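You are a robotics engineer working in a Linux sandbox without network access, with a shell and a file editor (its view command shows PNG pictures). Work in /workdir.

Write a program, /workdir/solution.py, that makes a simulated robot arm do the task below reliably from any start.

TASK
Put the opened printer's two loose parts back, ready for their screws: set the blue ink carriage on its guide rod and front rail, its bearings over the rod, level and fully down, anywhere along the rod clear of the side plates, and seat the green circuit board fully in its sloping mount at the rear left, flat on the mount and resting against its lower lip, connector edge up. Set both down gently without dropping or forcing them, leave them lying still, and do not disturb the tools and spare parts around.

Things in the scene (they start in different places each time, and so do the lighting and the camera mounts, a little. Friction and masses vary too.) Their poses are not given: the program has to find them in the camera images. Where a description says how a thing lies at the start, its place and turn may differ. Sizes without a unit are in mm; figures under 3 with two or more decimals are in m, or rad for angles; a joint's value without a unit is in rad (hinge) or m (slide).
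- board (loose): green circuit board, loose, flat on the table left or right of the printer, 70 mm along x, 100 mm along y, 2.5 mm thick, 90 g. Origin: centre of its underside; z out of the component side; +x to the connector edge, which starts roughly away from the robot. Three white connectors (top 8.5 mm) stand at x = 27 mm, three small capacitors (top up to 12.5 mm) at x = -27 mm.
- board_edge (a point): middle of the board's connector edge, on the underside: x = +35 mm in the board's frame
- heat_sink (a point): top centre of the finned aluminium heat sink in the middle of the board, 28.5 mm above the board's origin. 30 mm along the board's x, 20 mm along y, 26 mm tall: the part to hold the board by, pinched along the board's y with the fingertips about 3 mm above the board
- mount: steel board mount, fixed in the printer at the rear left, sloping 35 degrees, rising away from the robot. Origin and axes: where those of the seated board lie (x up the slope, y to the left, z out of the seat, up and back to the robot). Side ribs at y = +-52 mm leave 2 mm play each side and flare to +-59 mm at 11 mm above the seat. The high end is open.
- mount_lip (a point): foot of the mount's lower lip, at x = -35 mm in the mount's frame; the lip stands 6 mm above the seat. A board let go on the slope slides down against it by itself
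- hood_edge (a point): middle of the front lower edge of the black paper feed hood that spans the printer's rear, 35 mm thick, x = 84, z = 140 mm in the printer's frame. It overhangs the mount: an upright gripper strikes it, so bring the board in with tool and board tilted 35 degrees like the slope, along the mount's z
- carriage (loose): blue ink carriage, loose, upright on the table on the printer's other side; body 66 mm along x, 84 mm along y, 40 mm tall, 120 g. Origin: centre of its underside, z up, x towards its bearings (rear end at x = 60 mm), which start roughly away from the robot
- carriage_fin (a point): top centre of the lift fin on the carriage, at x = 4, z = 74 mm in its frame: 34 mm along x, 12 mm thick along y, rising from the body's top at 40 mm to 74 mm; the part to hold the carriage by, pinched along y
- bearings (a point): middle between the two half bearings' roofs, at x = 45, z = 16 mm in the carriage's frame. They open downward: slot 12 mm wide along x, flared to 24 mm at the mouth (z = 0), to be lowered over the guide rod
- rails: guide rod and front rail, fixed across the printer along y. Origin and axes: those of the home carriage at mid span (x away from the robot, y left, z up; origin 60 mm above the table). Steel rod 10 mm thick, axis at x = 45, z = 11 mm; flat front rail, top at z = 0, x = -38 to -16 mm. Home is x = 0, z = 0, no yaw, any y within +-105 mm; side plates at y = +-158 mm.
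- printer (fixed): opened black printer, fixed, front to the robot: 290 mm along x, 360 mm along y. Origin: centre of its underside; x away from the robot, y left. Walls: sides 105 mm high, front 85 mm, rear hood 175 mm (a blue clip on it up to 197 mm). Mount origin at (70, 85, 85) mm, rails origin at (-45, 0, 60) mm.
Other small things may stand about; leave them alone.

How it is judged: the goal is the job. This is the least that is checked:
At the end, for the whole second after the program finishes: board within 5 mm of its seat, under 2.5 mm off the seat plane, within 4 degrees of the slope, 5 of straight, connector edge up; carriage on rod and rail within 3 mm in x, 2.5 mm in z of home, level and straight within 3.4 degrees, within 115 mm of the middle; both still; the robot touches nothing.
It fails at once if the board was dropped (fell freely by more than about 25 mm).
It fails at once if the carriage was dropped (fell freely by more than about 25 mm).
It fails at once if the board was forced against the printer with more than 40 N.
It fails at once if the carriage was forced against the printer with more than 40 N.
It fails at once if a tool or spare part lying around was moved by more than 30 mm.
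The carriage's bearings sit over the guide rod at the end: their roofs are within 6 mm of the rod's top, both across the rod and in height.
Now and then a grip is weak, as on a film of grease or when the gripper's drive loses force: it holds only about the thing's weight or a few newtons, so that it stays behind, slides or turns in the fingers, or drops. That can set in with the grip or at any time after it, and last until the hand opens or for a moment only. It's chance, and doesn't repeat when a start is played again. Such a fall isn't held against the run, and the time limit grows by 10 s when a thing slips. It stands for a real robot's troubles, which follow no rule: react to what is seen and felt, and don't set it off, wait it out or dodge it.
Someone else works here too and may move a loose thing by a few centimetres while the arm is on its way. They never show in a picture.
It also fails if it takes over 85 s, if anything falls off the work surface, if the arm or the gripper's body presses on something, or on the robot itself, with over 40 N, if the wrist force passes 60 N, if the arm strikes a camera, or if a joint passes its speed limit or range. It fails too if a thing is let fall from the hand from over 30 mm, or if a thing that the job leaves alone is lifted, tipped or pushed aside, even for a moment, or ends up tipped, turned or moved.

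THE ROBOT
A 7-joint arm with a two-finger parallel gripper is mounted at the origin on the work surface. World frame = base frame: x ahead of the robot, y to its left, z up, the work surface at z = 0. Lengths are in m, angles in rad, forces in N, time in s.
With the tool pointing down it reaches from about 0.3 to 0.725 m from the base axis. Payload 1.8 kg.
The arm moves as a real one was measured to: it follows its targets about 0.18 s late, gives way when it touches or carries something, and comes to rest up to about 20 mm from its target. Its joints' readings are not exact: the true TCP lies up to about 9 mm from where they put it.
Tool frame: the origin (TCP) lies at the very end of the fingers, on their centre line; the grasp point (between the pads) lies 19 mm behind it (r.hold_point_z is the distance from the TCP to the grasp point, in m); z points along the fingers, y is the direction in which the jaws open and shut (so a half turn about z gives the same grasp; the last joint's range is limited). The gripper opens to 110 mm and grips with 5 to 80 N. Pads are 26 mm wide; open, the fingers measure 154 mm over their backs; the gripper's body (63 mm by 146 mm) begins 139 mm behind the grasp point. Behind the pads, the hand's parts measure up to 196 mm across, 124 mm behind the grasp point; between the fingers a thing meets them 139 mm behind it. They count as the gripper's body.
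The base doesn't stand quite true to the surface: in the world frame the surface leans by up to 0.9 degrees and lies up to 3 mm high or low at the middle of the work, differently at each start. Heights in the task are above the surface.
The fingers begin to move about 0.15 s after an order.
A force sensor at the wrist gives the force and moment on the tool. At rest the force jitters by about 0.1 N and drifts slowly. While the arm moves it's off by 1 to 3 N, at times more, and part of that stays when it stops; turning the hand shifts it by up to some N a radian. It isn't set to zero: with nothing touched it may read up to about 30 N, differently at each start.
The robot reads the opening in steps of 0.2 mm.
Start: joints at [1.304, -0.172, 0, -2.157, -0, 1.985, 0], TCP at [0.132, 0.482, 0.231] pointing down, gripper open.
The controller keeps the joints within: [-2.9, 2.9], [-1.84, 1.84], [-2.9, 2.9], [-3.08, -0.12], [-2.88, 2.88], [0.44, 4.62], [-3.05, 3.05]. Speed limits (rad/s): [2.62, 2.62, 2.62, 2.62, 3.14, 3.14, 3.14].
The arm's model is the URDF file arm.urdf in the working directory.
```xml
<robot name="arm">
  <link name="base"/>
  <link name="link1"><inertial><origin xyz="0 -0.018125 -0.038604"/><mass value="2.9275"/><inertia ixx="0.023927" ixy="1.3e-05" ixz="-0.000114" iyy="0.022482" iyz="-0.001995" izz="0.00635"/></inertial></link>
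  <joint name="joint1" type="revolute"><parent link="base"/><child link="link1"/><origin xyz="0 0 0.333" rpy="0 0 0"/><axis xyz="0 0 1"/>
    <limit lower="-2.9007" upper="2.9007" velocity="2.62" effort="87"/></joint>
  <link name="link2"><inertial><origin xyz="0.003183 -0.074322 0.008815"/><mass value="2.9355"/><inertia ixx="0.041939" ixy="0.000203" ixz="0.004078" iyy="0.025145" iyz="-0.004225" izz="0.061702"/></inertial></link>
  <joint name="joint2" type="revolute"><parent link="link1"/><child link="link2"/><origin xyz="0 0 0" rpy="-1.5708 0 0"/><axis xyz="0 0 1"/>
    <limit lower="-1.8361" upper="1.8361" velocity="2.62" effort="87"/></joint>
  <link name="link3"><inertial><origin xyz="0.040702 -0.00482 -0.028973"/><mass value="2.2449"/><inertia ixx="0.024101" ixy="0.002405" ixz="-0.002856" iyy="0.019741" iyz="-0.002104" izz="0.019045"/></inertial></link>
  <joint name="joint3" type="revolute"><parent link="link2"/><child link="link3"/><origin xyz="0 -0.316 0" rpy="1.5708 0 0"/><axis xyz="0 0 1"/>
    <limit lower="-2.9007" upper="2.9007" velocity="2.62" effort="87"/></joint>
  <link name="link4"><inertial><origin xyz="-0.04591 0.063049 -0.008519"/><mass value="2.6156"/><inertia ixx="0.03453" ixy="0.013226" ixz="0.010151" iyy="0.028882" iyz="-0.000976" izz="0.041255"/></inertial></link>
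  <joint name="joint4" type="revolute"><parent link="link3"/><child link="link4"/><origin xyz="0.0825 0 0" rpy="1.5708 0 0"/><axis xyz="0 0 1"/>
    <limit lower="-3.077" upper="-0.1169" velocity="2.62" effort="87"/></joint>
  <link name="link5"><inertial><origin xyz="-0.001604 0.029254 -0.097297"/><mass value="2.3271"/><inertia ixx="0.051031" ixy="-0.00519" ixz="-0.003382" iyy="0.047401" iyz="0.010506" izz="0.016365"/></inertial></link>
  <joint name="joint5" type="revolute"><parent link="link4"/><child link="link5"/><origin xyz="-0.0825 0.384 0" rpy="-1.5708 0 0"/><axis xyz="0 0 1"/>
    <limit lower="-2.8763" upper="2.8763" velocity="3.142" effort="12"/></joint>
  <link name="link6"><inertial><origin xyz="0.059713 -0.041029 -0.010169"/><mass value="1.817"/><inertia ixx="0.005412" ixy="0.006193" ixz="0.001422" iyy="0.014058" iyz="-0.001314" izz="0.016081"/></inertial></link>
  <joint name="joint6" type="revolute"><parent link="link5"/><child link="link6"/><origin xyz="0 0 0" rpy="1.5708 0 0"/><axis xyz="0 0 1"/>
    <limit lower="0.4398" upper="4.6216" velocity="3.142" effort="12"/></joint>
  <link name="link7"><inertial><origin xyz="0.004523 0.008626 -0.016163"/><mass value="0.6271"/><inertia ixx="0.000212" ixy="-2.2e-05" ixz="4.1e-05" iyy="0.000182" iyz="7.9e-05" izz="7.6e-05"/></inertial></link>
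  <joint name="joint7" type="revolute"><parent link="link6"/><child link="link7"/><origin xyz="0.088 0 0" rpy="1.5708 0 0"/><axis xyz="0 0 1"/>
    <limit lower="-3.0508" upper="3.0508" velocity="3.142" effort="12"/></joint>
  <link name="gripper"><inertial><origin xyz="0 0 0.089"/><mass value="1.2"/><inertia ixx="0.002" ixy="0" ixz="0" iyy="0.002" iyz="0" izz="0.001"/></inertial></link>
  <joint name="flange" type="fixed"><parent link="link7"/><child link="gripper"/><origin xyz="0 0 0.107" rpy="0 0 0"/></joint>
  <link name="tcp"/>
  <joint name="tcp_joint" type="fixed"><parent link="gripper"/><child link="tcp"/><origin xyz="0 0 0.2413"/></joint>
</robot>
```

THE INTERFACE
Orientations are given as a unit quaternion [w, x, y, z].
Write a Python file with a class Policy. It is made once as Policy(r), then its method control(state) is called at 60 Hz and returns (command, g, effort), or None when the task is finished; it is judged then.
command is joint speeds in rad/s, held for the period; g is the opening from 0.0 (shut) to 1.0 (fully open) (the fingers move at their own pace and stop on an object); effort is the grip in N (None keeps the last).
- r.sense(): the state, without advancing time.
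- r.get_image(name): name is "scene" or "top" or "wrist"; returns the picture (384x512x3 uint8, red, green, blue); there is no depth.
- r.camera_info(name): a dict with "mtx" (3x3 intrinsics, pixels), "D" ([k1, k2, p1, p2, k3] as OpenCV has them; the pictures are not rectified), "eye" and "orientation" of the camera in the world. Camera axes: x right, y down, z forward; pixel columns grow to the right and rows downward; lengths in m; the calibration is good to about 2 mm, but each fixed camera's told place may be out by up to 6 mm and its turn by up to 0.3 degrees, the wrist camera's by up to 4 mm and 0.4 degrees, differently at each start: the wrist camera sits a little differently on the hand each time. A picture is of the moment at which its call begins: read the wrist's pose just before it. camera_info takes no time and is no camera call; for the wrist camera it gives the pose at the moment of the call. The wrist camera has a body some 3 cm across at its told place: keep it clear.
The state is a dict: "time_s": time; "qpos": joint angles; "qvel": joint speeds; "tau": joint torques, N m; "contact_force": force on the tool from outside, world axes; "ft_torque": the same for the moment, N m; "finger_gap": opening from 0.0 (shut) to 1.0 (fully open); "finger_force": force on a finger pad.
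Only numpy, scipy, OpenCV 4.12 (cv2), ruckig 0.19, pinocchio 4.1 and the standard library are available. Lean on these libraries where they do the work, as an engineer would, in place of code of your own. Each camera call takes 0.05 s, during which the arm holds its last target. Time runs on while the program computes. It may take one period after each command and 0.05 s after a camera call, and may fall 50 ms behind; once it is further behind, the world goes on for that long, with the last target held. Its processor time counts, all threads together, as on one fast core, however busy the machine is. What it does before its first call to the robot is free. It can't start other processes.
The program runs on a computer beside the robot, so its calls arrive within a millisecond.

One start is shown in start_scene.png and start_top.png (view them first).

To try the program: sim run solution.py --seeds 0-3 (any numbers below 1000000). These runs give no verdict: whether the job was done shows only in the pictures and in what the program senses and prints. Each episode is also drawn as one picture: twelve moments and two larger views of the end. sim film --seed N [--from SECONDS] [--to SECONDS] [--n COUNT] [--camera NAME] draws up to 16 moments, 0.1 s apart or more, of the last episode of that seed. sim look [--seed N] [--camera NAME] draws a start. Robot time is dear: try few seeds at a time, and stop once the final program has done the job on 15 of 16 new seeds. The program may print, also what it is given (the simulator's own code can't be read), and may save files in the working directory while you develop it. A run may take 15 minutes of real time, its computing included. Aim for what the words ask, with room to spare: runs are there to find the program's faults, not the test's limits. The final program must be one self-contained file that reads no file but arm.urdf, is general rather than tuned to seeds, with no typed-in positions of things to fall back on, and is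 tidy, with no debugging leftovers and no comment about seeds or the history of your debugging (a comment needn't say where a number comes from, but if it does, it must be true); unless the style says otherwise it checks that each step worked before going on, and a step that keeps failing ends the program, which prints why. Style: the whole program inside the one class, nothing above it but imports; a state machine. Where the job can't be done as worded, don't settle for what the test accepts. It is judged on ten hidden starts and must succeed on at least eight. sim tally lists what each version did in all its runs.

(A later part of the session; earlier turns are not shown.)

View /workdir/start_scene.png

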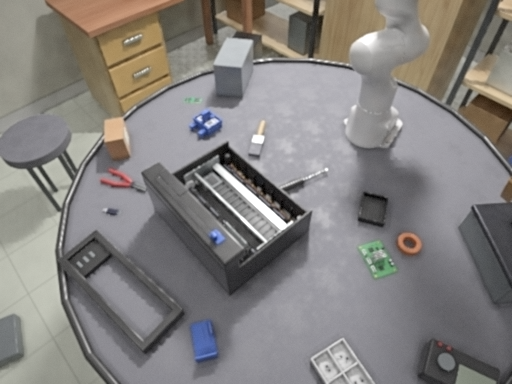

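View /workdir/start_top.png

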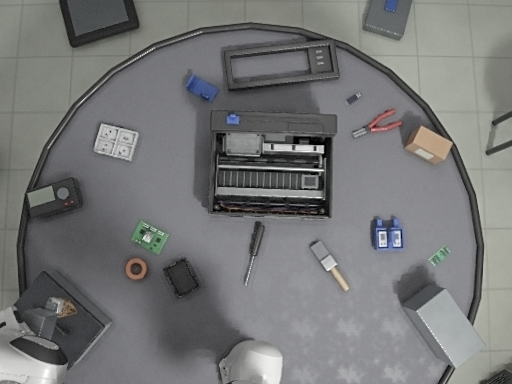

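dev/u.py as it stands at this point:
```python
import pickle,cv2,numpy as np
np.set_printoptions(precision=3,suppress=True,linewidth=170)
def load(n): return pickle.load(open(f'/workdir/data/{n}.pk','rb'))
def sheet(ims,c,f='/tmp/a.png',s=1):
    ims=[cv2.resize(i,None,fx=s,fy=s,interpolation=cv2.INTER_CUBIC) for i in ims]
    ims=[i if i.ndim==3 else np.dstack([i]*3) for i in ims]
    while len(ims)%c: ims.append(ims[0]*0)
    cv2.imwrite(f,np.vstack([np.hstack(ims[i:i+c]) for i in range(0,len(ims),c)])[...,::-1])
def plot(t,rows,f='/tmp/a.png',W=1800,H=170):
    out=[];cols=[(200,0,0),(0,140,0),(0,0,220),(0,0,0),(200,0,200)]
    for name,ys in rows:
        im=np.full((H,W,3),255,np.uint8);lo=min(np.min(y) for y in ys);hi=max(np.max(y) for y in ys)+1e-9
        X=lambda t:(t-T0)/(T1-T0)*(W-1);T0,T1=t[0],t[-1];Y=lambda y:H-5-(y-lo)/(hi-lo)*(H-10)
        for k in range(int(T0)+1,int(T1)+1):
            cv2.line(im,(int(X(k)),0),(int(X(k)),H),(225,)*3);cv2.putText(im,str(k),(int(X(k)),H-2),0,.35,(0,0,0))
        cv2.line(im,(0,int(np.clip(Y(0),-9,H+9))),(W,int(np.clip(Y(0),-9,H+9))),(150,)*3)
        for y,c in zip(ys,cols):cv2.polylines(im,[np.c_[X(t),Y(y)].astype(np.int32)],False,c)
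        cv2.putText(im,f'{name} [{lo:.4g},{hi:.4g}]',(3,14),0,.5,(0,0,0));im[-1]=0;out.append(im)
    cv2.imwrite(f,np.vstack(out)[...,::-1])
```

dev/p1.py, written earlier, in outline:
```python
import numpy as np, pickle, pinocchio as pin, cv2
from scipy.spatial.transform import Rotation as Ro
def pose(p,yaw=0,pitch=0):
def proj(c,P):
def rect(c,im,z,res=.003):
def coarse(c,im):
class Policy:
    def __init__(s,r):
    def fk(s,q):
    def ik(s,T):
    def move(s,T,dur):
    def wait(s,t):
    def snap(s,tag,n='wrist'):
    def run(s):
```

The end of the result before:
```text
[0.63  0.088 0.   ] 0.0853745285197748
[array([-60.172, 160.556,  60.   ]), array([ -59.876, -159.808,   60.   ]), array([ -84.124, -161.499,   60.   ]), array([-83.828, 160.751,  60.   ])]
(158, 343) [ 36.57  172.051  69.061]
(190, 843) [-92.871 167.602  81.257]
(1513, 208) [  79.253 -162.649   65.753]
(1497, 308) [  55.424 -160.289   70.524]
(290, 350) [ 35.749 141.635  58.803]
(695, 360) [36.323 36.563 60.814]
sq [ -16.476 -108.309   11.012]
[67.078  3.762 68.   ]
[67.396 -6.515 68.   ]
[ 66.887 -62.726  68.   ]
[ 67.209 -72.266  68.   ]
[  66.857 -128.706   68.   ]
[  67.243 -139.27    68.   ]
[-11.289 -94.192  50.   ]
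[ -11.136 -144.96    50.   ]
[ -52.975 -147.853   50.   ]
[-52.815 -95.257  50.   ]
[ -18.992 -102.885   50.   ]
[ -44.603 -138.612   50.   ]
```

```bash
cd /workdir/dev; cat > ba.py <<'E'
from u import *
from p1 import *
from scipy.optimize import least_squares
MO=pose([70,85,85],0,-np.radians(35))
def mp(*p):return (MO@[*p,1])[:3]
P0=dict(py=162,pz=90,lx=-39,ly=49,wy=60.5,wz=11,tx=37,ty=52,t0=55,t1=79,tz=70,te=-157,s0=-1,sd=-65,sw=5,sz=71,qx=-32,qy=-119,qa=20,qb=25,qz=50,qc=12,qd=17,r0=-83,r1=-61,re=158)
def model(p):
    g=type('o',(),p);S=[]
    def add(n,*pts):
        for a,b in zip(pts,pts[1:]):S.append((n,np.array(a,float),np.array(b,float)))
    add('rail',(g.r1,-g.re,60),(g.r1,g.re,60),(g.r0,g.re,60),(g.r0,-g.re,60),(g.r1,-g.re,60))
    add('pl',(30,g.py,g.pz),(-85,g.py,g.pz));add('pr',(-85,-g.py,g.pz),(30,-g.py,g.pz))
    add('lip',mp(g.lx,48,6),mp(g.lx,-48,6));add('wl',mp(22,g.wy,g.wz),mp(-26,g.wy,g.wz));add('wr',mp(0,-g.wy,g.wz),mp(22,-g.wy,g.wz))
    add('top',mp(24,-g.ty,0),mp(g.tx,-g.ty,0),mp(g.tx,g.ty,0),mp(24,g.ty,0))
    add('tray',(g.t0,15,g.tz),(g.t0,g.te,g.tz),(g.t1,g.te,g.tz),(g.t1,15,g.tz))
    for i in range(3):
        y=g.s0+i*g.sd;add('s',(58,y-g.sw,g.sz),(76,y-g.sw,g.sz)) if 0 else None
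        add('s',(76,y-g.sw,g.sz),(58,y-g.sw,g.sz));add('s',(58,y+g.sw,g.sz),(76,y+g.sw,g.sz))
    add('q',*[(g.qx+a*g.qa,g.qy+b*g.qb,g.qz) for a,b in[(1,-1),(1,1),(-1,1),(-1,-1),(1,-1)]])
    return S
N=[max(3,min(24,int(np.linalg.norm(b-a)/4))) for n,a,b in model(P0)]
def pts(p):
    S=model(p);X=np.vstack([a+(b-a)*((np.arange(k)+1)/(k+1))[:,None] for(n,a,b),k in zip(S,N)])/1e3
    return X,np.repeat([(b-a)/np.linalg.norm(b-a) for n,a,b in S],N,0),np.repeat([f'{n}{i}' for i,(n,a,b) in enumerate(S)],N)
def pr(v,T,X):return proj(v['c'],X@T[:3,:3].T+T[:3,3])
def upd(T,x):
    D=np.eye(4);D[:3,:3]=pin.exp3(x[3:]);D[:3,3]=x[:3];return T@D
def prep(v):
    g=cv2.GaussianBlur(np.sqrt(v['im'].mean(2).astype(np.float32))*0+v['im'].mean(2).astype(np.float32),(0,0),.7);v['G']=np.dstack([cv2.Sobel(g,-1,1,0),cv2.Sobel(g,-1,0,1)])/8
    h=cv2.cvtColor(v['im'],cv2.COLOR_RGB2HSV);v['G'][cv2.dilate(cv2.morphologyEx(cv2.inRange(h,(8,90,40),(25,255,255)),cv2.MORPH_OPEN,np.ones((4,4))),np.ones((9,9)))>0]=0
def nrm(v,T,X,D):
    u=pr(v,T,X);t=pr(v,T,X+1e-3*D)-u;t/=np.linalg.norm(t,axis=1)[:,None];return u,np.c_[t[:,1],-t[:,0]]
def samp(v,U,n):return (cv2.remap(v['G'],U.astype(np.float32),None,cv2.INTER_LINEAR)*n[:,None]).sum(2)
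def meas(v,T,X,D,R):
    u,n=nrm(v,T,X,D);s=np.arange(-R,R+.01,.25);g=samp(v,u[:,None]+s[:,None]*n[:,None],n);g=cv2.GaussianBlur(g,(9,1),2);k=g.argmax(1)
    return u+s[k,None]*n,n,(g.max(1)>5)&(k>0)&(k<len(s)-1)
if __name__=='__main__':
  W=[];p=dict(P0);X,D,nm=pts(p)
  for e in('e1','e2','e3'):
    o,V,L=load(e)
    for v in V:
        if not v['tag'].startswith('printer'):continue
        prep(v);T=pose([*o['printer'][:2],0],o['printer'][2]);v['top']=np.array([not n.startswith('top') or v['tag'][-1] in'12' for n in nm]);best=(-1e9,)
        for dz in(-.008,0,.008):
          T1=T@pose([0,0,dz]);u,n=nrm(v,T1,X,D);sh=np.mgrid[-24:25,-24:25].reshape(2,-1).T;sc=np.clip(samp(v,u[:,None]+sh,n),-12,12).sum(0)
          if sc.max()>best[0]:best=(sc.max(),u+sh[sc.argmax()])
        T=upd(T,least_squares(lambda x:np.r_[(pr(v,upd(T,x),X)-best[1]).ravel(),x[3:]*3e3],np.zeros(6)).x)
        for R in(6,4,3):
            m,n,ok=meas(v,T,X,D,R);ok&=v['top'];T=upd(T,least_squares(lambda x:np.r_[((pr(v,upd(T,x),X)-m)*n).sum(1)[ok],np.repeat(x[3:5]*50,30)],np.zeros(6),loss='cauchy').x)
        v['P']=T;v['e']=e;W.append(v)
  K=list(p);sig=np.array([.1 if k in('r0','r1','re') else 1 if k=='wz' else 15 for k in K])
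  for R in(5,3,2.5):
    X,D,nm=pts(p);M=[meas(v,v['P'],X,D,R) for v in W]
    def res(x):
        X=pts(dict(zip(K,x)))[0];r=[]
        for i,(v,(m,n,ok)) in enumerate(zip(W,M)):
            T=upd(v['P'],x[len(K)+6*i:][:6]/1e3);e=((pr(v,T,X)-m)*n).sum(1)[ok&v['top']];r+=[np.sign(e)*.5*np.sqrt(np.log1p((e/.5)**2)),T[2,:2]*40]
        return np.hstack(r+[(x[:len(K)]-list(P0.values()))/sig])
    x=least_squares(res,np.r_[list(p.values()),np.zeros(6*len(W))],max_nfev=25).x;p=dict(zip(K,x))
    for i,v in enumerate(W):v['P']=upd(v['P'],x[len(K)+6*i:][:6]/1e3)
    print({k:round(float(a),1) for k,a in p.items()})
  X,D,nm=pts(p);ims=[];E=[]
  for v in W:
    print(v['e'],v['tag'],(v['P']@[0,.04,.07,1])[:3]*1e3,Ro.from_matrix(v['P'][:3,:3]).as_euler('ZYX',degrees=True))
    m,n,ok=meas(v,v['P'],X,D,2.5);E.append(np.where(ok&v['top'],((pr(v,v['P'],X)-m)*n).sum(1),np.nan))
    im=cv2.resize(v['im'],None,fx=2,fy=2)
    for a,k in zip(pr(v,v['P'],X),ok):cv2.circle(im,(int(a[0]*2+1),int(a[1]*2+1)),1,(0,255,0) if k else(255,0,0),-1)
    ims.append(im)
  E=np.array(E)
  for n in dict.fromkeys(nm):print(n,np.array([np.nanmedian(E[i:i+5,nm==n]) for i in(0,5,10)]),np.nanstd(E[:,nm==n]).round(2))
  sheet([ims[i] for i in(2,3,6,13)],2)
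E
OMP_NUM_THREADS=4 python3 ba.py
```

View /tmp/a.png

```text
{'py': 161.8, 'pz': 87.1, 'lx': -38.8, 'ly': 49.0, 'wy': 60.8, 'wz': 11.8, 'tx': 38.7, 'ty': 52.9, 't0': 52.5, 't1': 75.5, 'tz': 73.1, 'te': -158.1, 's0': -2.2, 'sd': -63.9, 'sw': 4.7, 'sz': 75.6, 'qx': -32.6, 'qy': -119.4, 'qa': 20.7, 'qb': 25.6, 'qz': 51.1, 'qc': 12.0, 'qd': 17.0, 'r0': -83.4, 'r1': -60.6, 're': 157.9}
{'py': 161.8, 'pz': 86.8, 'lx': -38.8, 'ly': 49.0, 'wy': 60.7, 'wz': 11.8, 'tx': 38.8, 'ty': 52.8, 't0': 52.4, 't1': 75.4, 'tz': 73.6, 'te': -157.8, 's0': -2.1, 'sd': -63.8, 'sw': 4.7, 'sz': 76.1, 'qx': -32.7, 'qy': -119.4, 'qa': 20.7, 'qb': 25.6, 'qz': 50.8, 'qc': 12.0, 'qd': 17.0, 'r0': -83.4, 'r1': -60.6, 're': 157.9}
{'py': 161.8, 'pz': 86.9, 'lx': -38.8, 'ly': 49.0, 'wy': 60.7, 'wz': 11.7, 'tx': 38.7, 'ty': 52.8, 't0': 52.4, 't1': 75.3, 'tz': 73.6, 'te': -157.8, 's0': -2.1, 'sd': -63.8, 'sw': 4.7, 'sz': 76.1, 'qx': -32.7, 'qy': -119.3, 'qa': 20.7, 'qb': 25.5, 'qz': 50.9, 'qc': 12.0, 'qd': 17.0, 'r0': -83.4, 'r1': -60.6, 're': 157.9}
e1 printer0 [628.323 128.873  74.708] [ 5.03   0.327 -0.217]
e1 printer1 [625.211 136.441  74.585] [5.545 0.579 0.144]
e1 printer2 [624.538 135.867  73.439] [5.628 1.271 0.171]
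e1 printer3 [627.93  129.774  74.03 ] [ 5.087  0.433 -0.327]
e1 printer4 [627.953 128.1    73.899] [ 5.039  0.187 -0.42 ]
e2 printer0 [573.124  -7.774  73.834] [-1.156 -0.634 -0.234]
e2 printer1 [572.152   0.521  73.71 ] [-0.78  -0.156  0.386]
e2 printer2 [570.75    0.937  71.664] [-0.671  0.005  0.196]
e2 printer3 [572.61   -6.53   73.353] [-1.086 -0.643 -0.257]
e2 printer4 [572.684  -8.577  73.026] [-1.181 -0.725 -0.466]
e3 printer0 [605.444 120.68   76.12 ] [ 4.442 -1.027 -0.115]
e3 printer1 [601.449 128.235  77.056] [ 4.982 -0.529  0.413]
e3 printer2 [600.584 127.539  74.557] [ 5.096 -0.864  0.452]
e3 printer3 [605.166 121.735  75.501] [ 4.432 -1.136 -0.29 ]
e3 printer4 [605.31  120.041  75.674] [ 4.359 -1.138 -0.424]
rail0 [0.25 0.25 0.75] 0.36
rail1 [-0.5 -0.5 -2. ] 0.66
rail2 [0.25 0.25 0.25] 0.4
rail3 [-0.25  0.   -0.5 ] 0.34
pl4 [0. 0. 0.] 0.21
pr5 [0. 0. 0.] 0.25
lip6 [ 0.    -0.125  0.25 ] 0.35
wl7 [0. 0. 0.] 0.28
wr8 [0.   0.   0.25] 0.61
top9 [-0.625 -0.125 -0.5  ] 0.36
top10 [0. 0. 0.] 0.19
top11 [0.5  0.5  0.25] 0.28
tray12 [0.   0.25 0.  ] 0.26
tray13 [0. 0. 0.] 0.11
tray14 [0. 0. 0.] 0.27
s15 [0. 0. 0.] 0.26
s16 [0.  0.5 0. ] 0.37
s17 [0.   0.25 0.  ] 0.34
s18 [-0.125  0.25   0.   ] 0.36
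s19 [0. 0. 0.] 0.27
s20 [0.   0.25 0.  ] 0.28
q21 [ 0.     0.    -0.125] 0.47
q22 [-0.25  0.    0.  ] 0.2
q23 [0. 0. 0.] 0.6
q24 [0. 0. 0.] 0.09
```

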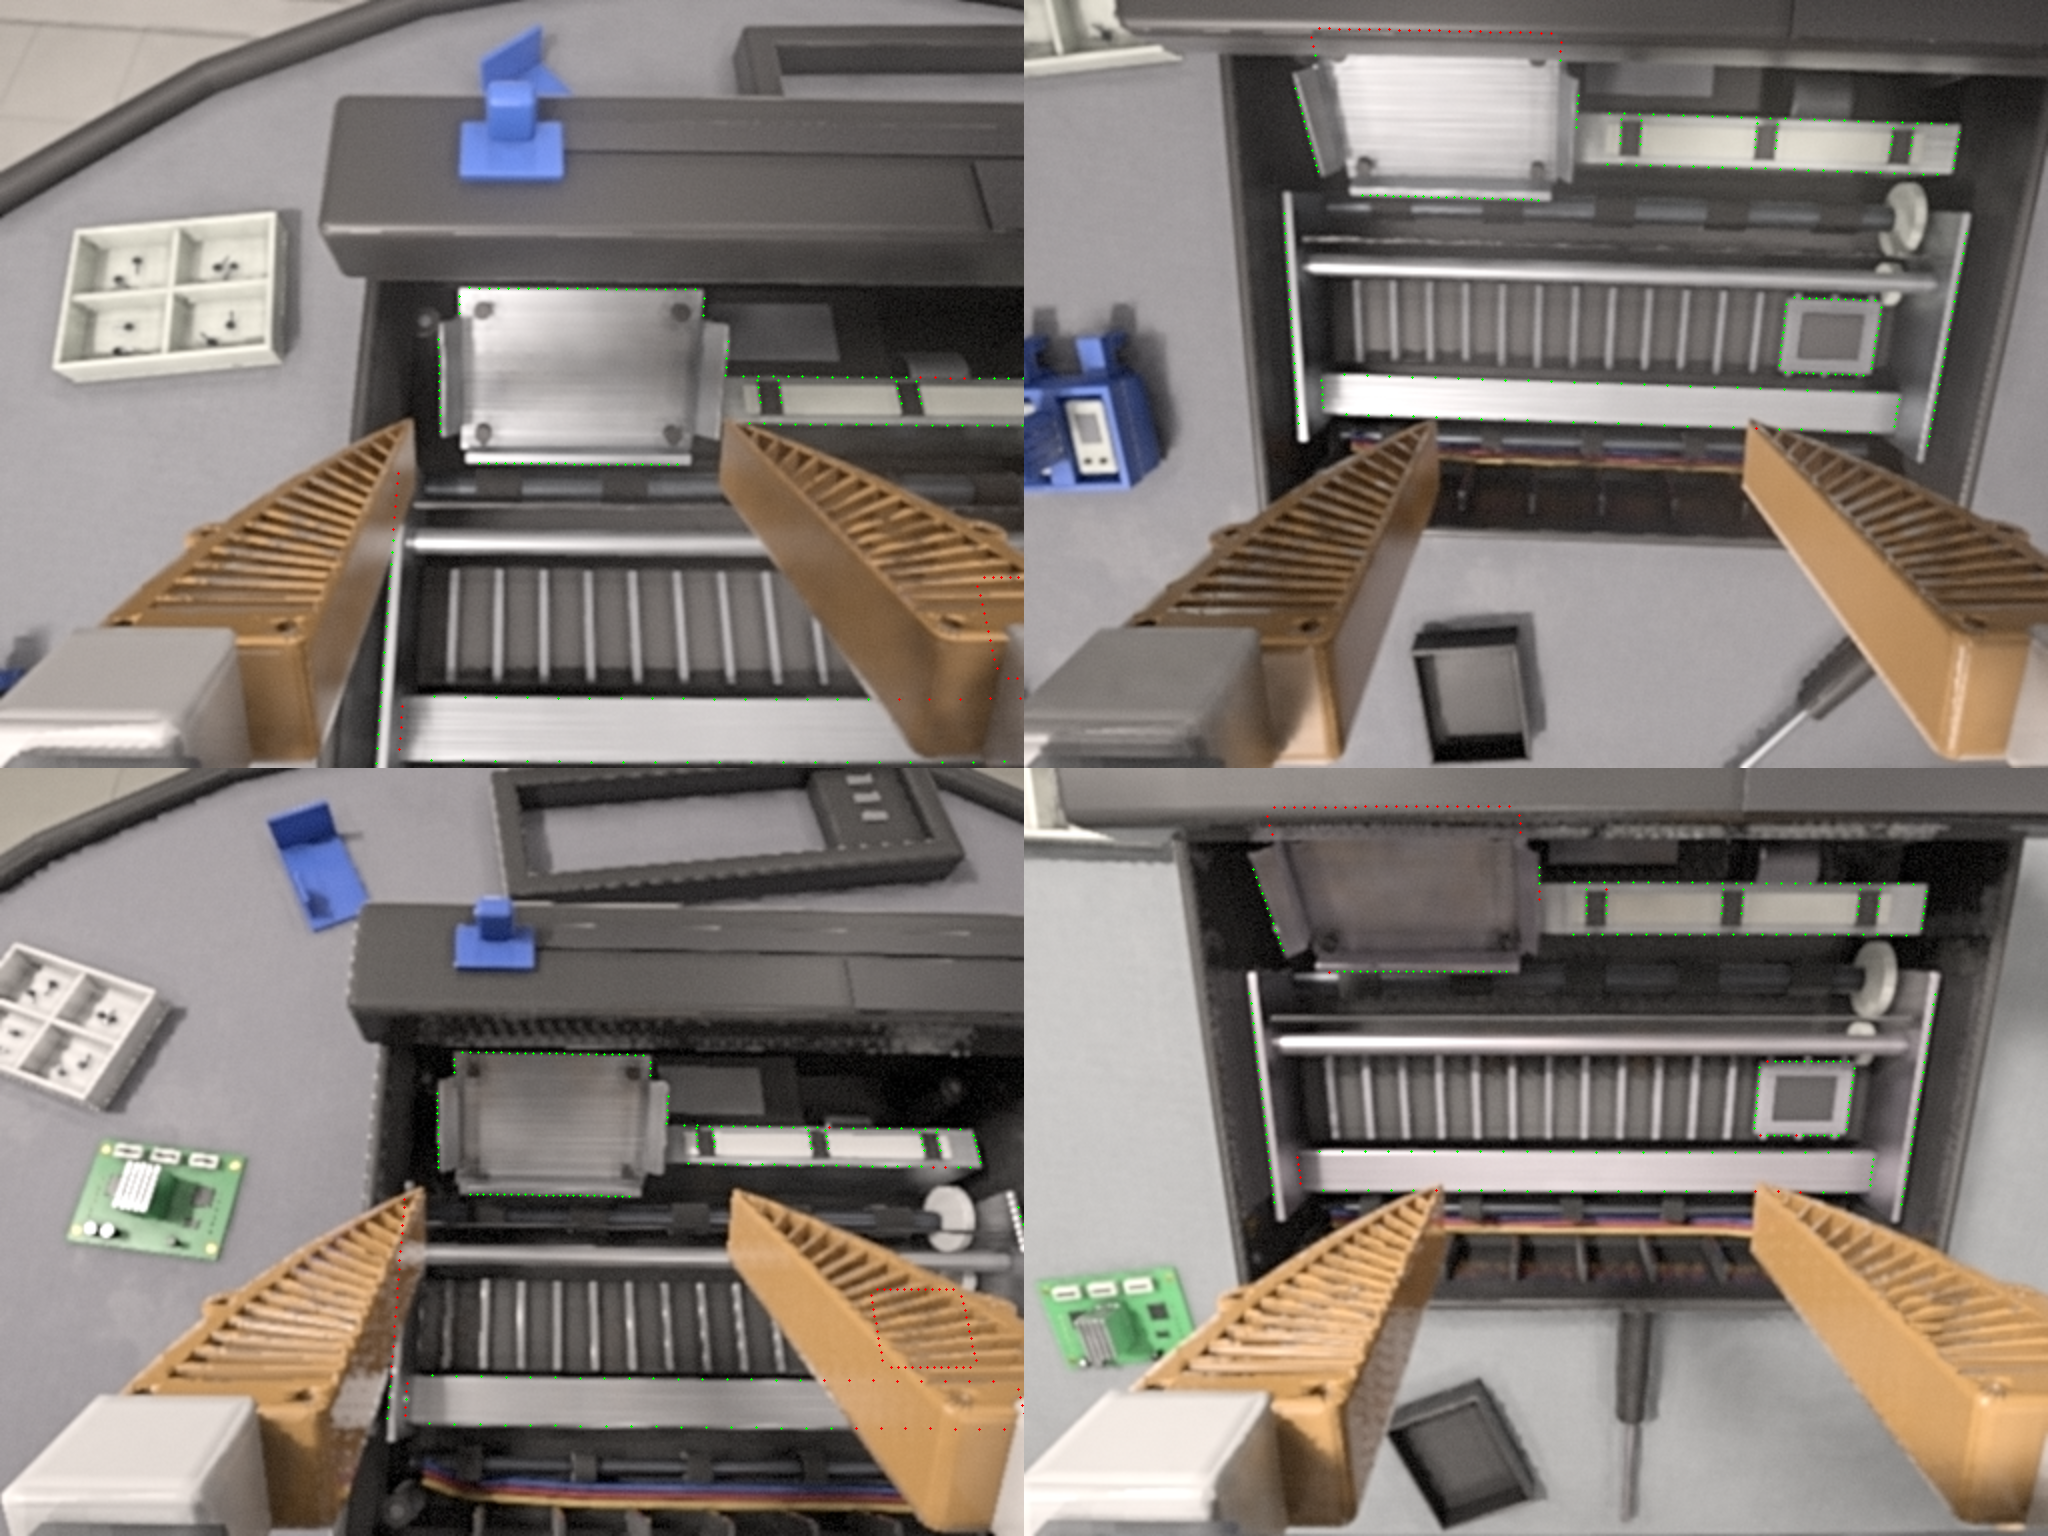

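```bash
cd /workdir/dev; cat > ba2.py <<'E'
from ba import *
import sys
CH=dict(w=[1/3]*3,g=[-.5,1,-.5],b=[-.5,-.5,1])
def box(x0,x1,y0,y1,z):return[(x1,y0,z),(x1,y1,z),(x0,y1,z),(x0,y0,z),(x1,y0,z)]
def mb(g):
    S=[('g',box(-35,35,-50,50,2.5))]+[('w',box(g.c0,g.c1,y-g.cw,y+g.cw,8.5)) for y in(g.ya,g.yb,g.yc)]
    return S+[('g',box(g.k0,g.k1,g.k2,g.k3,4)[::-1])]
def mc(g):
    S=[('b',box(-33,33,-42,42,40))]
    for y0,y1 in((g.b0,g.b1),(-g.b1,-g.b0)):S.append(('b',[(40,y0,g.bz),(60,y0,g.bz),(60,y1,g.bz),(40,y1,g.bz)]))
    S+=[('w',box(g.w0,g.w1,g.w2,g.w3,g.wz)[:4]),('w',[(g.w0,-g.w2,g.wz),(g.w0,-g.w3,g.wz),(g.w1,-g.w3,g.wz),(g.w1,-g.w2,g.wz)])]
    return S
ims=[]
for name,mf,p0 in(('board',mb,dict(c0=23,c1=31,cw=9,ya=-25,yb=0,yc=25,k0=-5,k1=10,k2=20,k3=34)),('car',mc,dict(b0=21,b1=35,bz=26,w0=-23,w1=23,w2=10,w3=33,wz=38))):
    def segs(p):return[(c,np.array(a,float),np.array(b,float)) for c,l in mf(type('o',(),p)) for a,b in zip(l,l[1:])]
    N=[max(2,min(20,int(np.linalg.norm(b-a)/4))) for c,a,b in segs(p0)]
    def pts(p):
        S=segs(p);return np.vstack([a+(b-a)*((np.arange(k)+1)/(k+1))[:,None] for(n,a,b),k in zip(S,N)])/1e3,np.repeat([(b-a)/np.linalg.norm(b-a) for n,a,b in S],N,0)
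    C=np.repeat([CH[c] for c,a,b in segs(p0)],N,0);nm=np.repeat(np.arange(len(N)),N)
    def samp(v,U,n):
        U=U.astype(np.float32);return sum((cv2.remap(v['G'][i],U,None,1)*C[:,None]).sum(2)*n[:,i,None] for i in(0,1))
    import ba;ba.samp=samp
    p=dict(p0);X,D=pts(p);W=[]
    for e in('e1','e2','e3'):
        o,V,L=load(e);V={v['tag']:v for v in V};T0=pose([*o[name][:2],0],0)
        for tag in[name+k for k in'1023']+(['printer0','printer3','printer4'] if name=='car' else []):
            v=dict(V[tag]);g=cv2.GaussianBlur(v['im'].astype(np.float32),(0,0),.7);h=cv2.cvtColor(v['im'],cv2.COLOR_RGB2HSV)
            k=cv2.dilate(cv2.morphologyEx(cv2.inRange(h,(8,90,40),(25,255,255)),cv2.MORPH_OPEN,np.ones((4,4))),np.ones((9,9)))[...,None]==0
            v['G']=[cv2.Sobel(g,-1,1,0)/8*k,cv2.Sobel(g,-1,0,1)/8*k];best=(-1e9,)
            for yaw in(np.arange(-.6,.6,.05) if tag==name+'1' else[0]):
                T1=T0@pose([0,0,0],yaw);u,n=nrm(v,T1,X,D);sh=np.mgrid[-50:51:1.5,-50:51:1.5].reshape(2,-1).T;sc=np.clip(samp(v,u[:,None]+sh,n),-8,8).mean(0)
                if sc.max()>best[0]:best=(sc.max(),u+sh[sc.argmax()],T1)
            if best[0]<3.5:continue
            T=best[2];T=upd(T,least_squares(lambda x:np.r_[(pr(v,upd(T,x),X)-best[1]).ravel(),x[3:]*3e3],np.zeros(6)).x)
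            for R in(4,3):
                m,n,ok=meas(v,T,X,D,R);T=upd(T,least_squares(lambda x:np.r_[((pr(v,upd(T,x),X)-m)*n).sum(1)[ok],np.repeat(x[3:5]*50,30)],np.zeros(6),loss='cauchy').x)
            v['P']=T;v['e']=e;W.append(v)
            if tag==name+'1':T0=T
    K=list(p)
    for R in(4,3,2.5):
        X,D=pts(p);M=[meas(v,v['P'],X,D,R) for v in W]
        def res(x):
            X=pts(dict(zip(K,x)))[0];r=[]
            for i,(v,(m,n,ok)) in enumerate(zip(W,M)):
                T=upd(v['P'],x[len(K)+6*i:][:6]/1e3);e=((pr(v,T,X)-m)*n).sum(1)[ok];r+=[np.sign(e)*.5*np.sqrt(np.log1p((e/.5)**2)),T[2,:2]*100]
            return np.hstack(r+[(x[:len(K)]-list(p0.values()))/15])
        x=least_squares(res,np.r_[list(p.values()),np.zeros(6*len(W))],max_nfev=25).x;p=dict(zip(K,x))
        for i,v in enumerate(W):v['P']=upd(v['P'],x[len(K)+6*i:][:6]/1e3)
    print({k:round(float(a),1) for k,a in p.items()});X,D=pts(p);E=[]
    for v in W:
        print(v['e'],v['tag'],v['P'][:3,3]*1e3,Ro.from_matrix(v['P'][:3,:3]).as_euler('ZYX',degrees=True))
        m,n,ok=meas(v,v['P'],X,D,2.5);E.append(np.where(ok,((pr(v,v['P'],X)-m)*n).sum(1),np.nan));U=pr(v,v['P'],X);c=U.mean(0).round()
        im=cv2.resize(cv2.getRectSubPix(v['im'],(161,161),tuple(c)),None,fx=2,fy=2)
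        for a,k in zip(U-c+80,ok):cv2.circle(im,(int(a[0]*2+1),int(a[1]*2+1)),1,(255,255,0) if k else(255,0,0),-1)
        ims.append(im)
    E=np.array(E);print([(int(i),float(np.nanmean(E[:,nm==i]).round(2)),float(np.nanstd(E[:,nm==i]).round(2))) for i in set(nm)])
sheet(ims,6)
E
python3 ba2.py
```

View /tmp/a.png

```text
{'c0': 21.9, 'c1': 31.0, 'cw': 9.6, 'ya': -25.5, 'yb': 0.2, 'yc': 25.9, 'k0': -2.7, 'k1': 10.4, 'k2': 21.3, 'k3': 34.2}
e1 board1 [ 548.569 -376.96     9.467] [-2.643  0.131  0.023]
e1 board0 [ 548.274 -378.97    12.31 ] [-2.851  0.093  0.007]
e1 board2 [ 549.517 -375.941    8.257] [-2.701  0.264 -0.058]
e1 board3 [ 548.403 -378.934   12.457] [-2.867  0.075  0.025]
e2 board1 [627.485 295.002  10.818] [-7.296 -0.056  0.172]
e2 board0 [613.066 302.31   12.038] [-7.411 -0.023  0.106]
e2 board2 [626.623 295.897   9.784] [-7.218  0.032  0.173]
e2 board3 [629.584 293.498  13.119] [-7.475 -0.023  0.118]
e3 board1 [382.786 391.839   6.135] [11.675 -0.043  0.04 ]
e3 board0 [385.599 390.475   8.315] [11.485  0.009 -0.016]
e3 board2 [381.833 391.884   4.737] [11.784 -0.097  0.079]
e3 board3 [385.494 390.605   8.231] [11.474 -0.033 -0.019]
[(0, 0.18, 0.29), (1, -0.03, 0.29), (2, 0.18, 0.3), (3, -0.08, 0.25), (4, -0.02, 0.22), (5, 0.01, 0.24), (6, -0.05, 0.34), (7, -0.04, 0.22), (8, 0.07, 0.16), (9, 0.16, 0.21), (10, 0.12, 0.3), (11, 0.09, 0.21), (12, 0.02, 0.18), (13, -0.03, 0.15), (14, -0.01, 0.26), (15, -0.04, 0.25), (16, 0.01, 0.13), (17, 0.01, 0.08), (18, 0.05, 0.34), (19, 0.02, 0.2)]
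{'b0': 18.0, 'b1': 32.7, 'bz': 27.4, 'w0': -22.4, 'w1': 23.1, 'w2': 9.8, 'w3': 32.8, 'wz': 37.6}
e1 car1 [488.458 418.575   9.71 ] [9.415 0.201 0.015]
e1 car0 [491.431 417.791  15.506] [9.219 0.22  0.028]
e1 car2 [488.615 418.489   8.923] [9.547 0.033 0.007]
e1 car3 [491.568 417.825  15.525] [9.14  0.166 0.007]
e1 printer0 [492.254 404.671  11.761] [ 9.118  0.235 -0.064]
e1 printer3 [493.49  403.785  13.391] [ 8.908  0.029 -0.001]
e1 printer4 [492.828 402.077  12.328] [8.872 0.031 0.052]
e2 car1 [ 580.462 -316.666    6.605] [-13.293   0.181  -0.001]
e2 car0 [ 581.733 -319.248   12.346] [-13.627   0.155  -0.007]
e2 car2 [ 581.314 -316.09     5.681] [-13.268  -0.014  -0.05 ]
e2 car3 [ 581.577 -319.231   11.325] [-13.685   0.132  -0.001]
e2 printer0 [ 581.505 -311.428   13.245] [-13.131  -0.082  -0.073]
e2 printer4 [ 580.943 -312.697   14.281] [-13.22    0.023  -0.187]
e3 car1 [ 340.791 -391.519    3.954] [-2.072  0.21  -0.025]
e3 car0 [ 341.393 -393.274    9.816] [-2.46   0.103 -0.015]
e3 car2 [ 343.037 -391.102    5.674] [-2.33   0.333  0.021]
e3 car3 [ 341.179 -393.287    9.957] [-2.452  0.138 -0.035]
[(0, 0.4, 0.44), (1, -0.19, 0.34), (2, 0.04, 0.28), (3, 0.05, 0.23), (4, -0.11, 0.31), (5, -0.32, 0.59), (6, -0.11, 0.23), (7, 0.17, 0.34), (8, -0.37, 0.49), (9, 0.14, 0.24), (10, -0.03, 0.28), (11, 0.16, 0.43), (12, 0.01, 0.39), (13, 0.09, 0.27), (14, -0.13, 0.26), (15, 0.1, 0.4)]
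```

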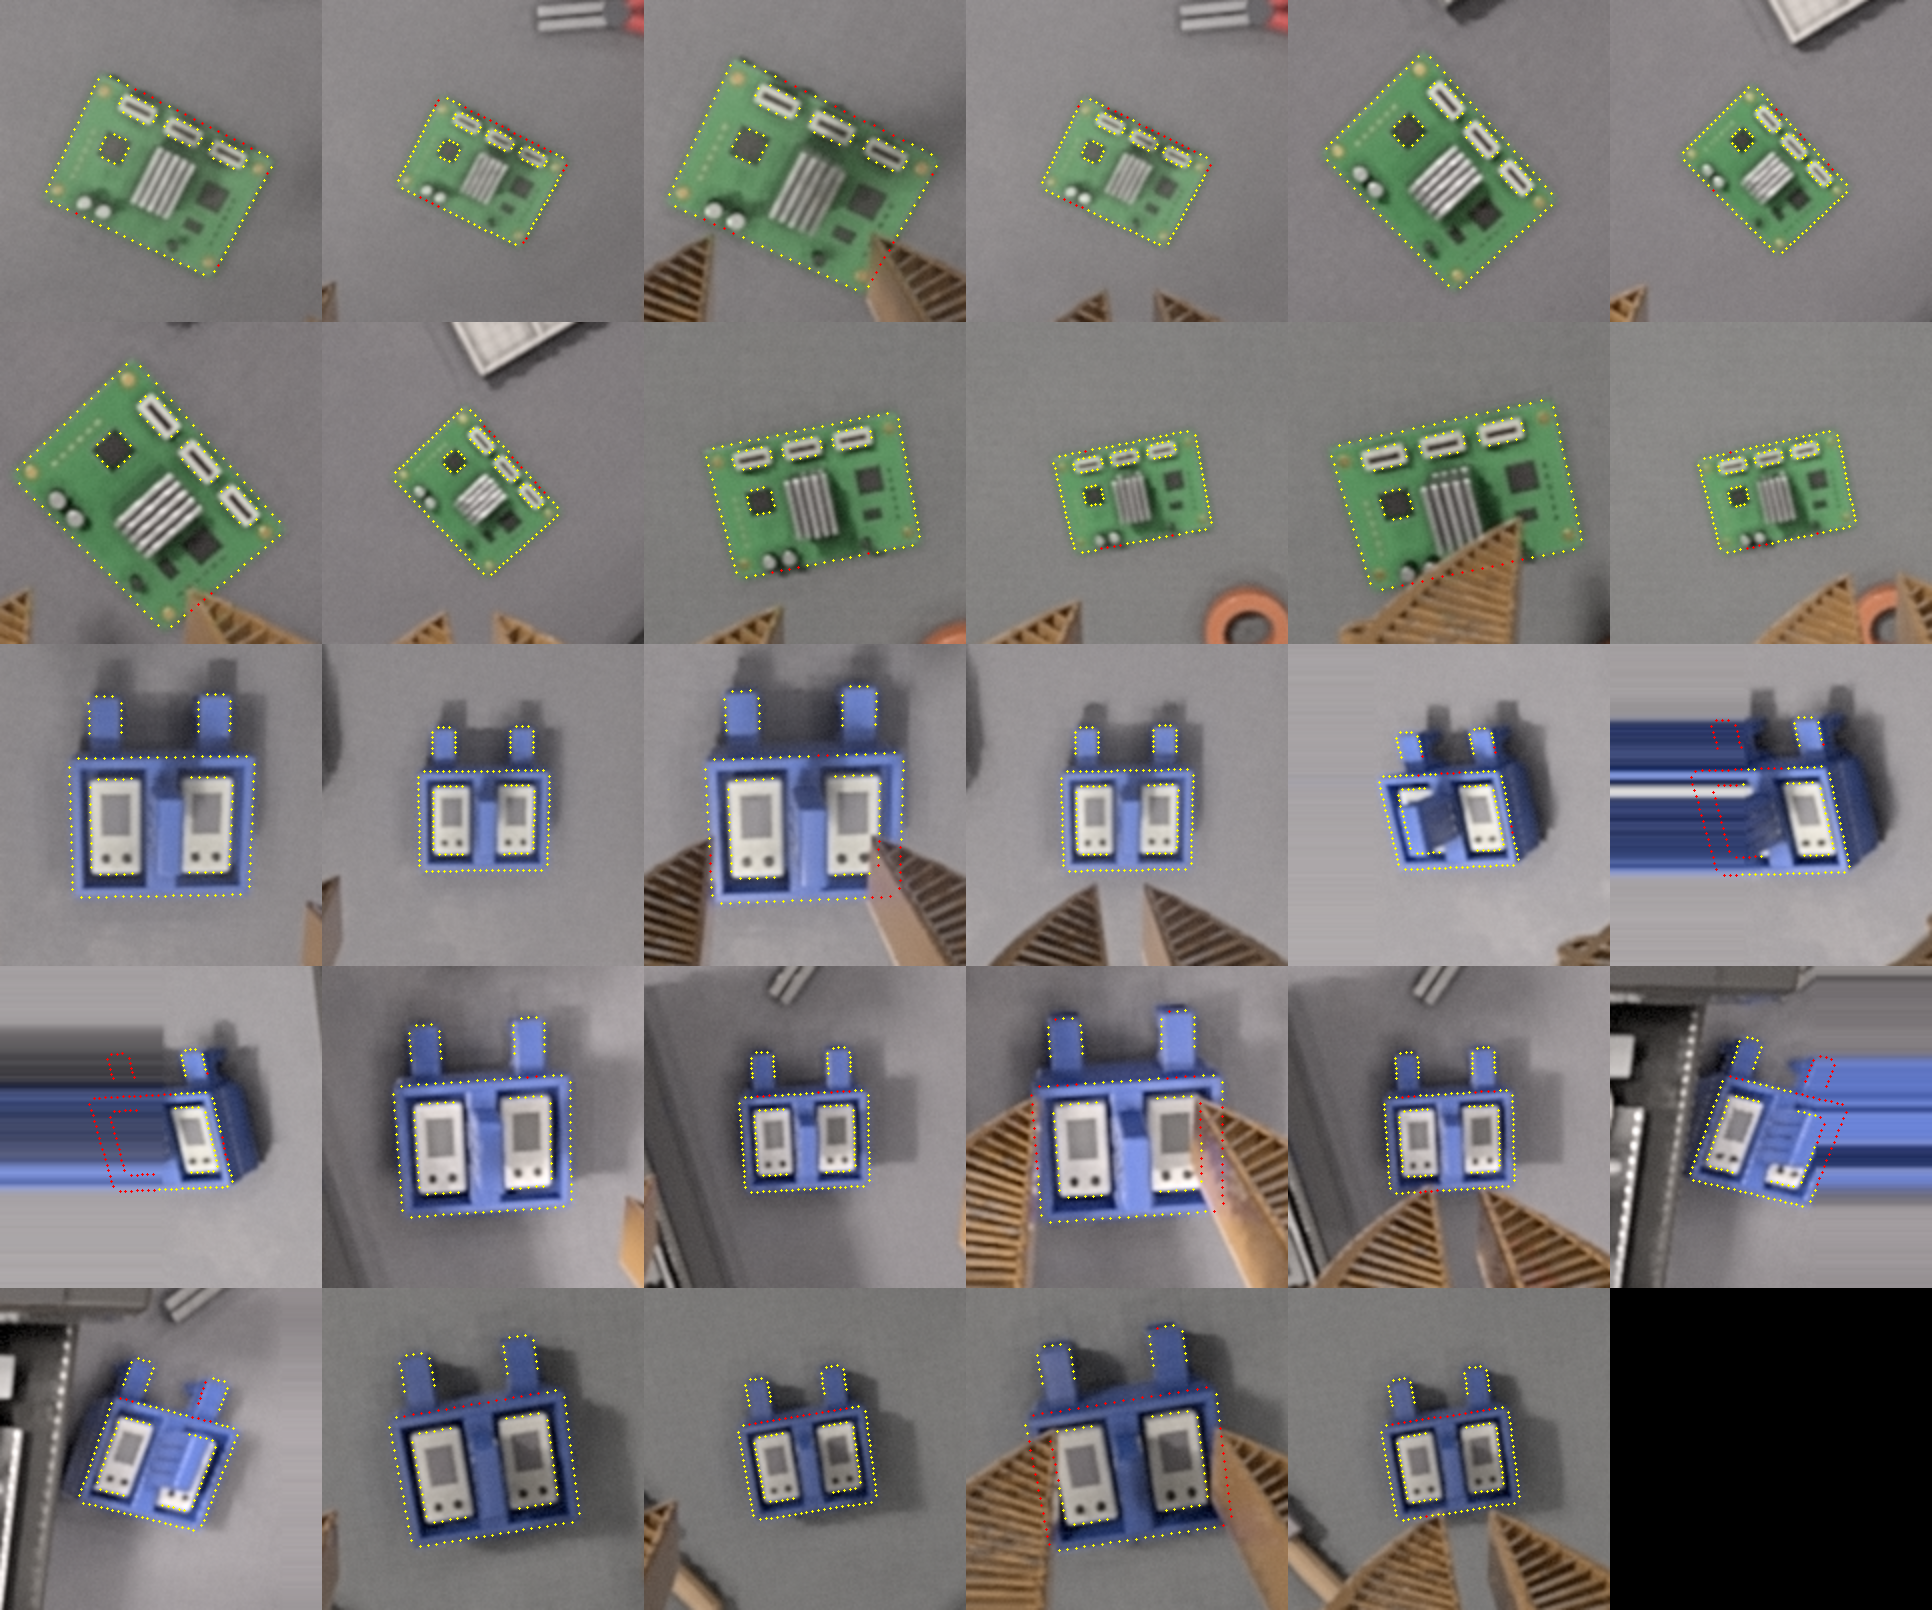

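```bash
cd /workdir/dev; sed -i 's/return u+s\[k,None\]\*n,n,/return u+(s[k]+BL[0])[:,None]*n,n,/; s/^MO=/BL=[.5]\nMO=/' ba.py
sed -i "s/    import ba;ba.samp=samp/    import ba;ba.samp=samp;BL[0]=np.repeat([dict(w=.4,g=.35,b=.75)[c] for c,a,b in segs(p0)],N)/; s/S=\[('b',box(-33,33,-42,42,40))\]/S=[('b',box(-33,33,-42,42,40)[1:])]/" ba2.py
python3 ba.py | sed -n 3,18p; python3 ba2.py | grep -v printer
```

```text
{'py': 161.8, 'pz': 87.6, 'lx': -37.4, 'ly': 49.0, 'wy': 60.4, 'wz': 12.1, 'tx': 39.5, 'ty': 52.5, 't0': 53.5, 't1': 75.5, 'tz': 74.4, 'te': -157.6, 's0': -2.3, 'sd': -63.9, 'sw': 5.3, 'sz': 77.2, 'qx': -32.4, 'qy': -119.8, 'qa': 20.1, 'qb': 25.0, 'qz': 51.4, 'qc': 12.0, 'qd': 17.0, 'r0': -83.2, 'r1': -60.8, 're': 158.0}
e1 printer0 [627.755 128.851  72.36 ] [ 5.038  0.234 -0.398]
e1 printer1 [625.238 136.272  72.047] [ 5.485  0.536 -0.08 ]
e1 printer2 [624.176 135.756  71.259] [5.621 0.967 0.125]
e1 printer3 [627.26  129.812  72.129] [ 5.114  0.293 -0.509]
e1 printer4 [627.375 128.195  71.82 ] [ 5.044  0.005 -0.51 ]
e2 printer0 [572.496  -7.702  71.574] [-1.139 -0.767 -0.421]
e2 printer1 [572.023   0.399  71.181] [-0.806 -0.4    0.215]
e2 printer2 [570.319   0.823  69.743] [-0.663 -0.12   0.167]
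e2 printer3 [571.935  -6.425  71.472] [-1.057 -0.714 -0.423]
e2 printer4 [572.077  -8.465  70.939] [-1.168 -0.864 -0.5  ]
e3 printer0 [604.952 120.739  73.795] [ 4.442 -1.352 -0.305]
e3 printer1 [601.484 128.127  74.444] [ 4.932 -0.689  0.186]
e3 printer2 [600.126 127.461  72.622] [ 5.124 -1.208  0.452]
e3 printer3 [604.578 121.778  73.589] [ 4.454 -1.279 -0.444]
e3 printer4 [604.817 120.135  73.586] [ 4.354 -1.346 -0.487]
{'c0': 22.5, 'c1': 30.9, 'cw': 9.3, 'ya': -25.8, 'yb': 0.2, 'yc': 26.1, 'k0': -3.2, 'k1': 10.9, 'k2': 21.1, 'k3': 34.8}
e1 board1 [ 548.429 -377.337    6.544] [-2.665  0.115 -0.012]
e1 board0 [ 547.701 -379.506    7.108] [-2.869  0.08   0.01 ]
e1 board2 [ 549.162 -376.25     6.195] [-2.654  0.207 -0.051]
e1 board3 [ 547.908 -379.515    7.343] [-2.772  0.082  0.004]
e2 board1 [627.482 294.559   8.027] [-7.293 -0.052  0.145]
e2 board0 [612.711 301.746   7.413] [-7.381 -0.033  0.083]
e2 board2 [626.507 295.466   7.791] [-7.228 -0.022  0.091]
e2 board3 [629.416 292.705   8.034] [-7.439 -0.028  0.117]
e3 board1 [382.306 392.095   3.247] [11.691 -0.098  0.068]
e3 board0 [384.81  390.79    3.414] [11.55  -0.035 -0.002]
e3 board2 [381.249 392.122   2.809] [11.761 -0.158  0.101]
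e3 board3 [384.745 390.869   3.575] [11.547 -0.059 -0.007]
[(0, 0.12, 0.29), (1, -0.01, 0.29), (2, 0.12, 0.3), (3, -0.02, 0.28), (4, -0.05, 0.15), (5, -0.01, 0.18), (6, -0.02, 0.27), (7, -0.07, 0.2), (8, 0.06, 0.14), (9, 0.07, 0.15), (10, 0.12, 0.22), (11, 0.09, 0.18), (12, 0.05, 0.15), (13, -0.04, 0.12), (14, -0.05, 0.16), (15, -0.06, 0.17), (16, -0.0, 0.16), (17, -0.0, 0.12), (18, 0.01, 0.25), (19, 0.01, 0.15)]
{'b0': 19.2, 'b1': 32.7, 'bz': 26.7, 'w0': -22.4, 'w1': 23.2, 'w2': 10.3, 'w3': 33.1, 'wz': 37.7}
e1 car1 [487.337 417.722   3.768] [ 9.47  -0.077 -0.053]
e1 car0 [489.117 416.609   4.235] [ 9.26  -0.029 -0.009]
e1 car2 [487.28  417.792   4.192] [ 9.521 -0.123  0.015]
e1 car3 [489.228 416.628   4.146] [ 9.118 -0.084 -0.026]
e2 car1 [ 578.909 -316.922    0.564] [-13.393   0.05   -0.025]
e2 car0 [ 578.807 -319.292    1.803] [-13.611  -0.051  -0.031]
e2 car2 [ 579.238 -316.179    0.704] [-13.349   0.047  -0.062]
e2 car3 [ 578.633 -319.364    0.433] [-13.643  -0.097  -0.042]
e3 car1 [ 339.312 -391.713   -1.973] [-2.1    0.17  -0.029]
e3 car0 [ 338.747 -393.329   -0.744] [-2.441  0.017 -0.014]
e3 car2 [ 340.291 -391.253   -1.01 ] [-2.26   0.261 -0.005]
e3 car3 [ 338.621 -393.428   -0.428] [-2.485  0.04  -0.04 ]
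[(0, -0.17, 0.49), (1, -0.07, 0.36), (2, 0.12, 0.2), (3, -0.13, 0.18), (4, -0.01, 0.24), (5, -0.12, 0.22), (6, 0.12, 0.23), (7, 0.02, 0.2), (8, 0.15, 0.27), (9, -0.02, 0.23), (10, 0.15, 0.39), (11, 0.05, 0.4), (12, 0.1, 0.29), (13, -0.14, 0.27), (14, 0.07, 0.3)]
```

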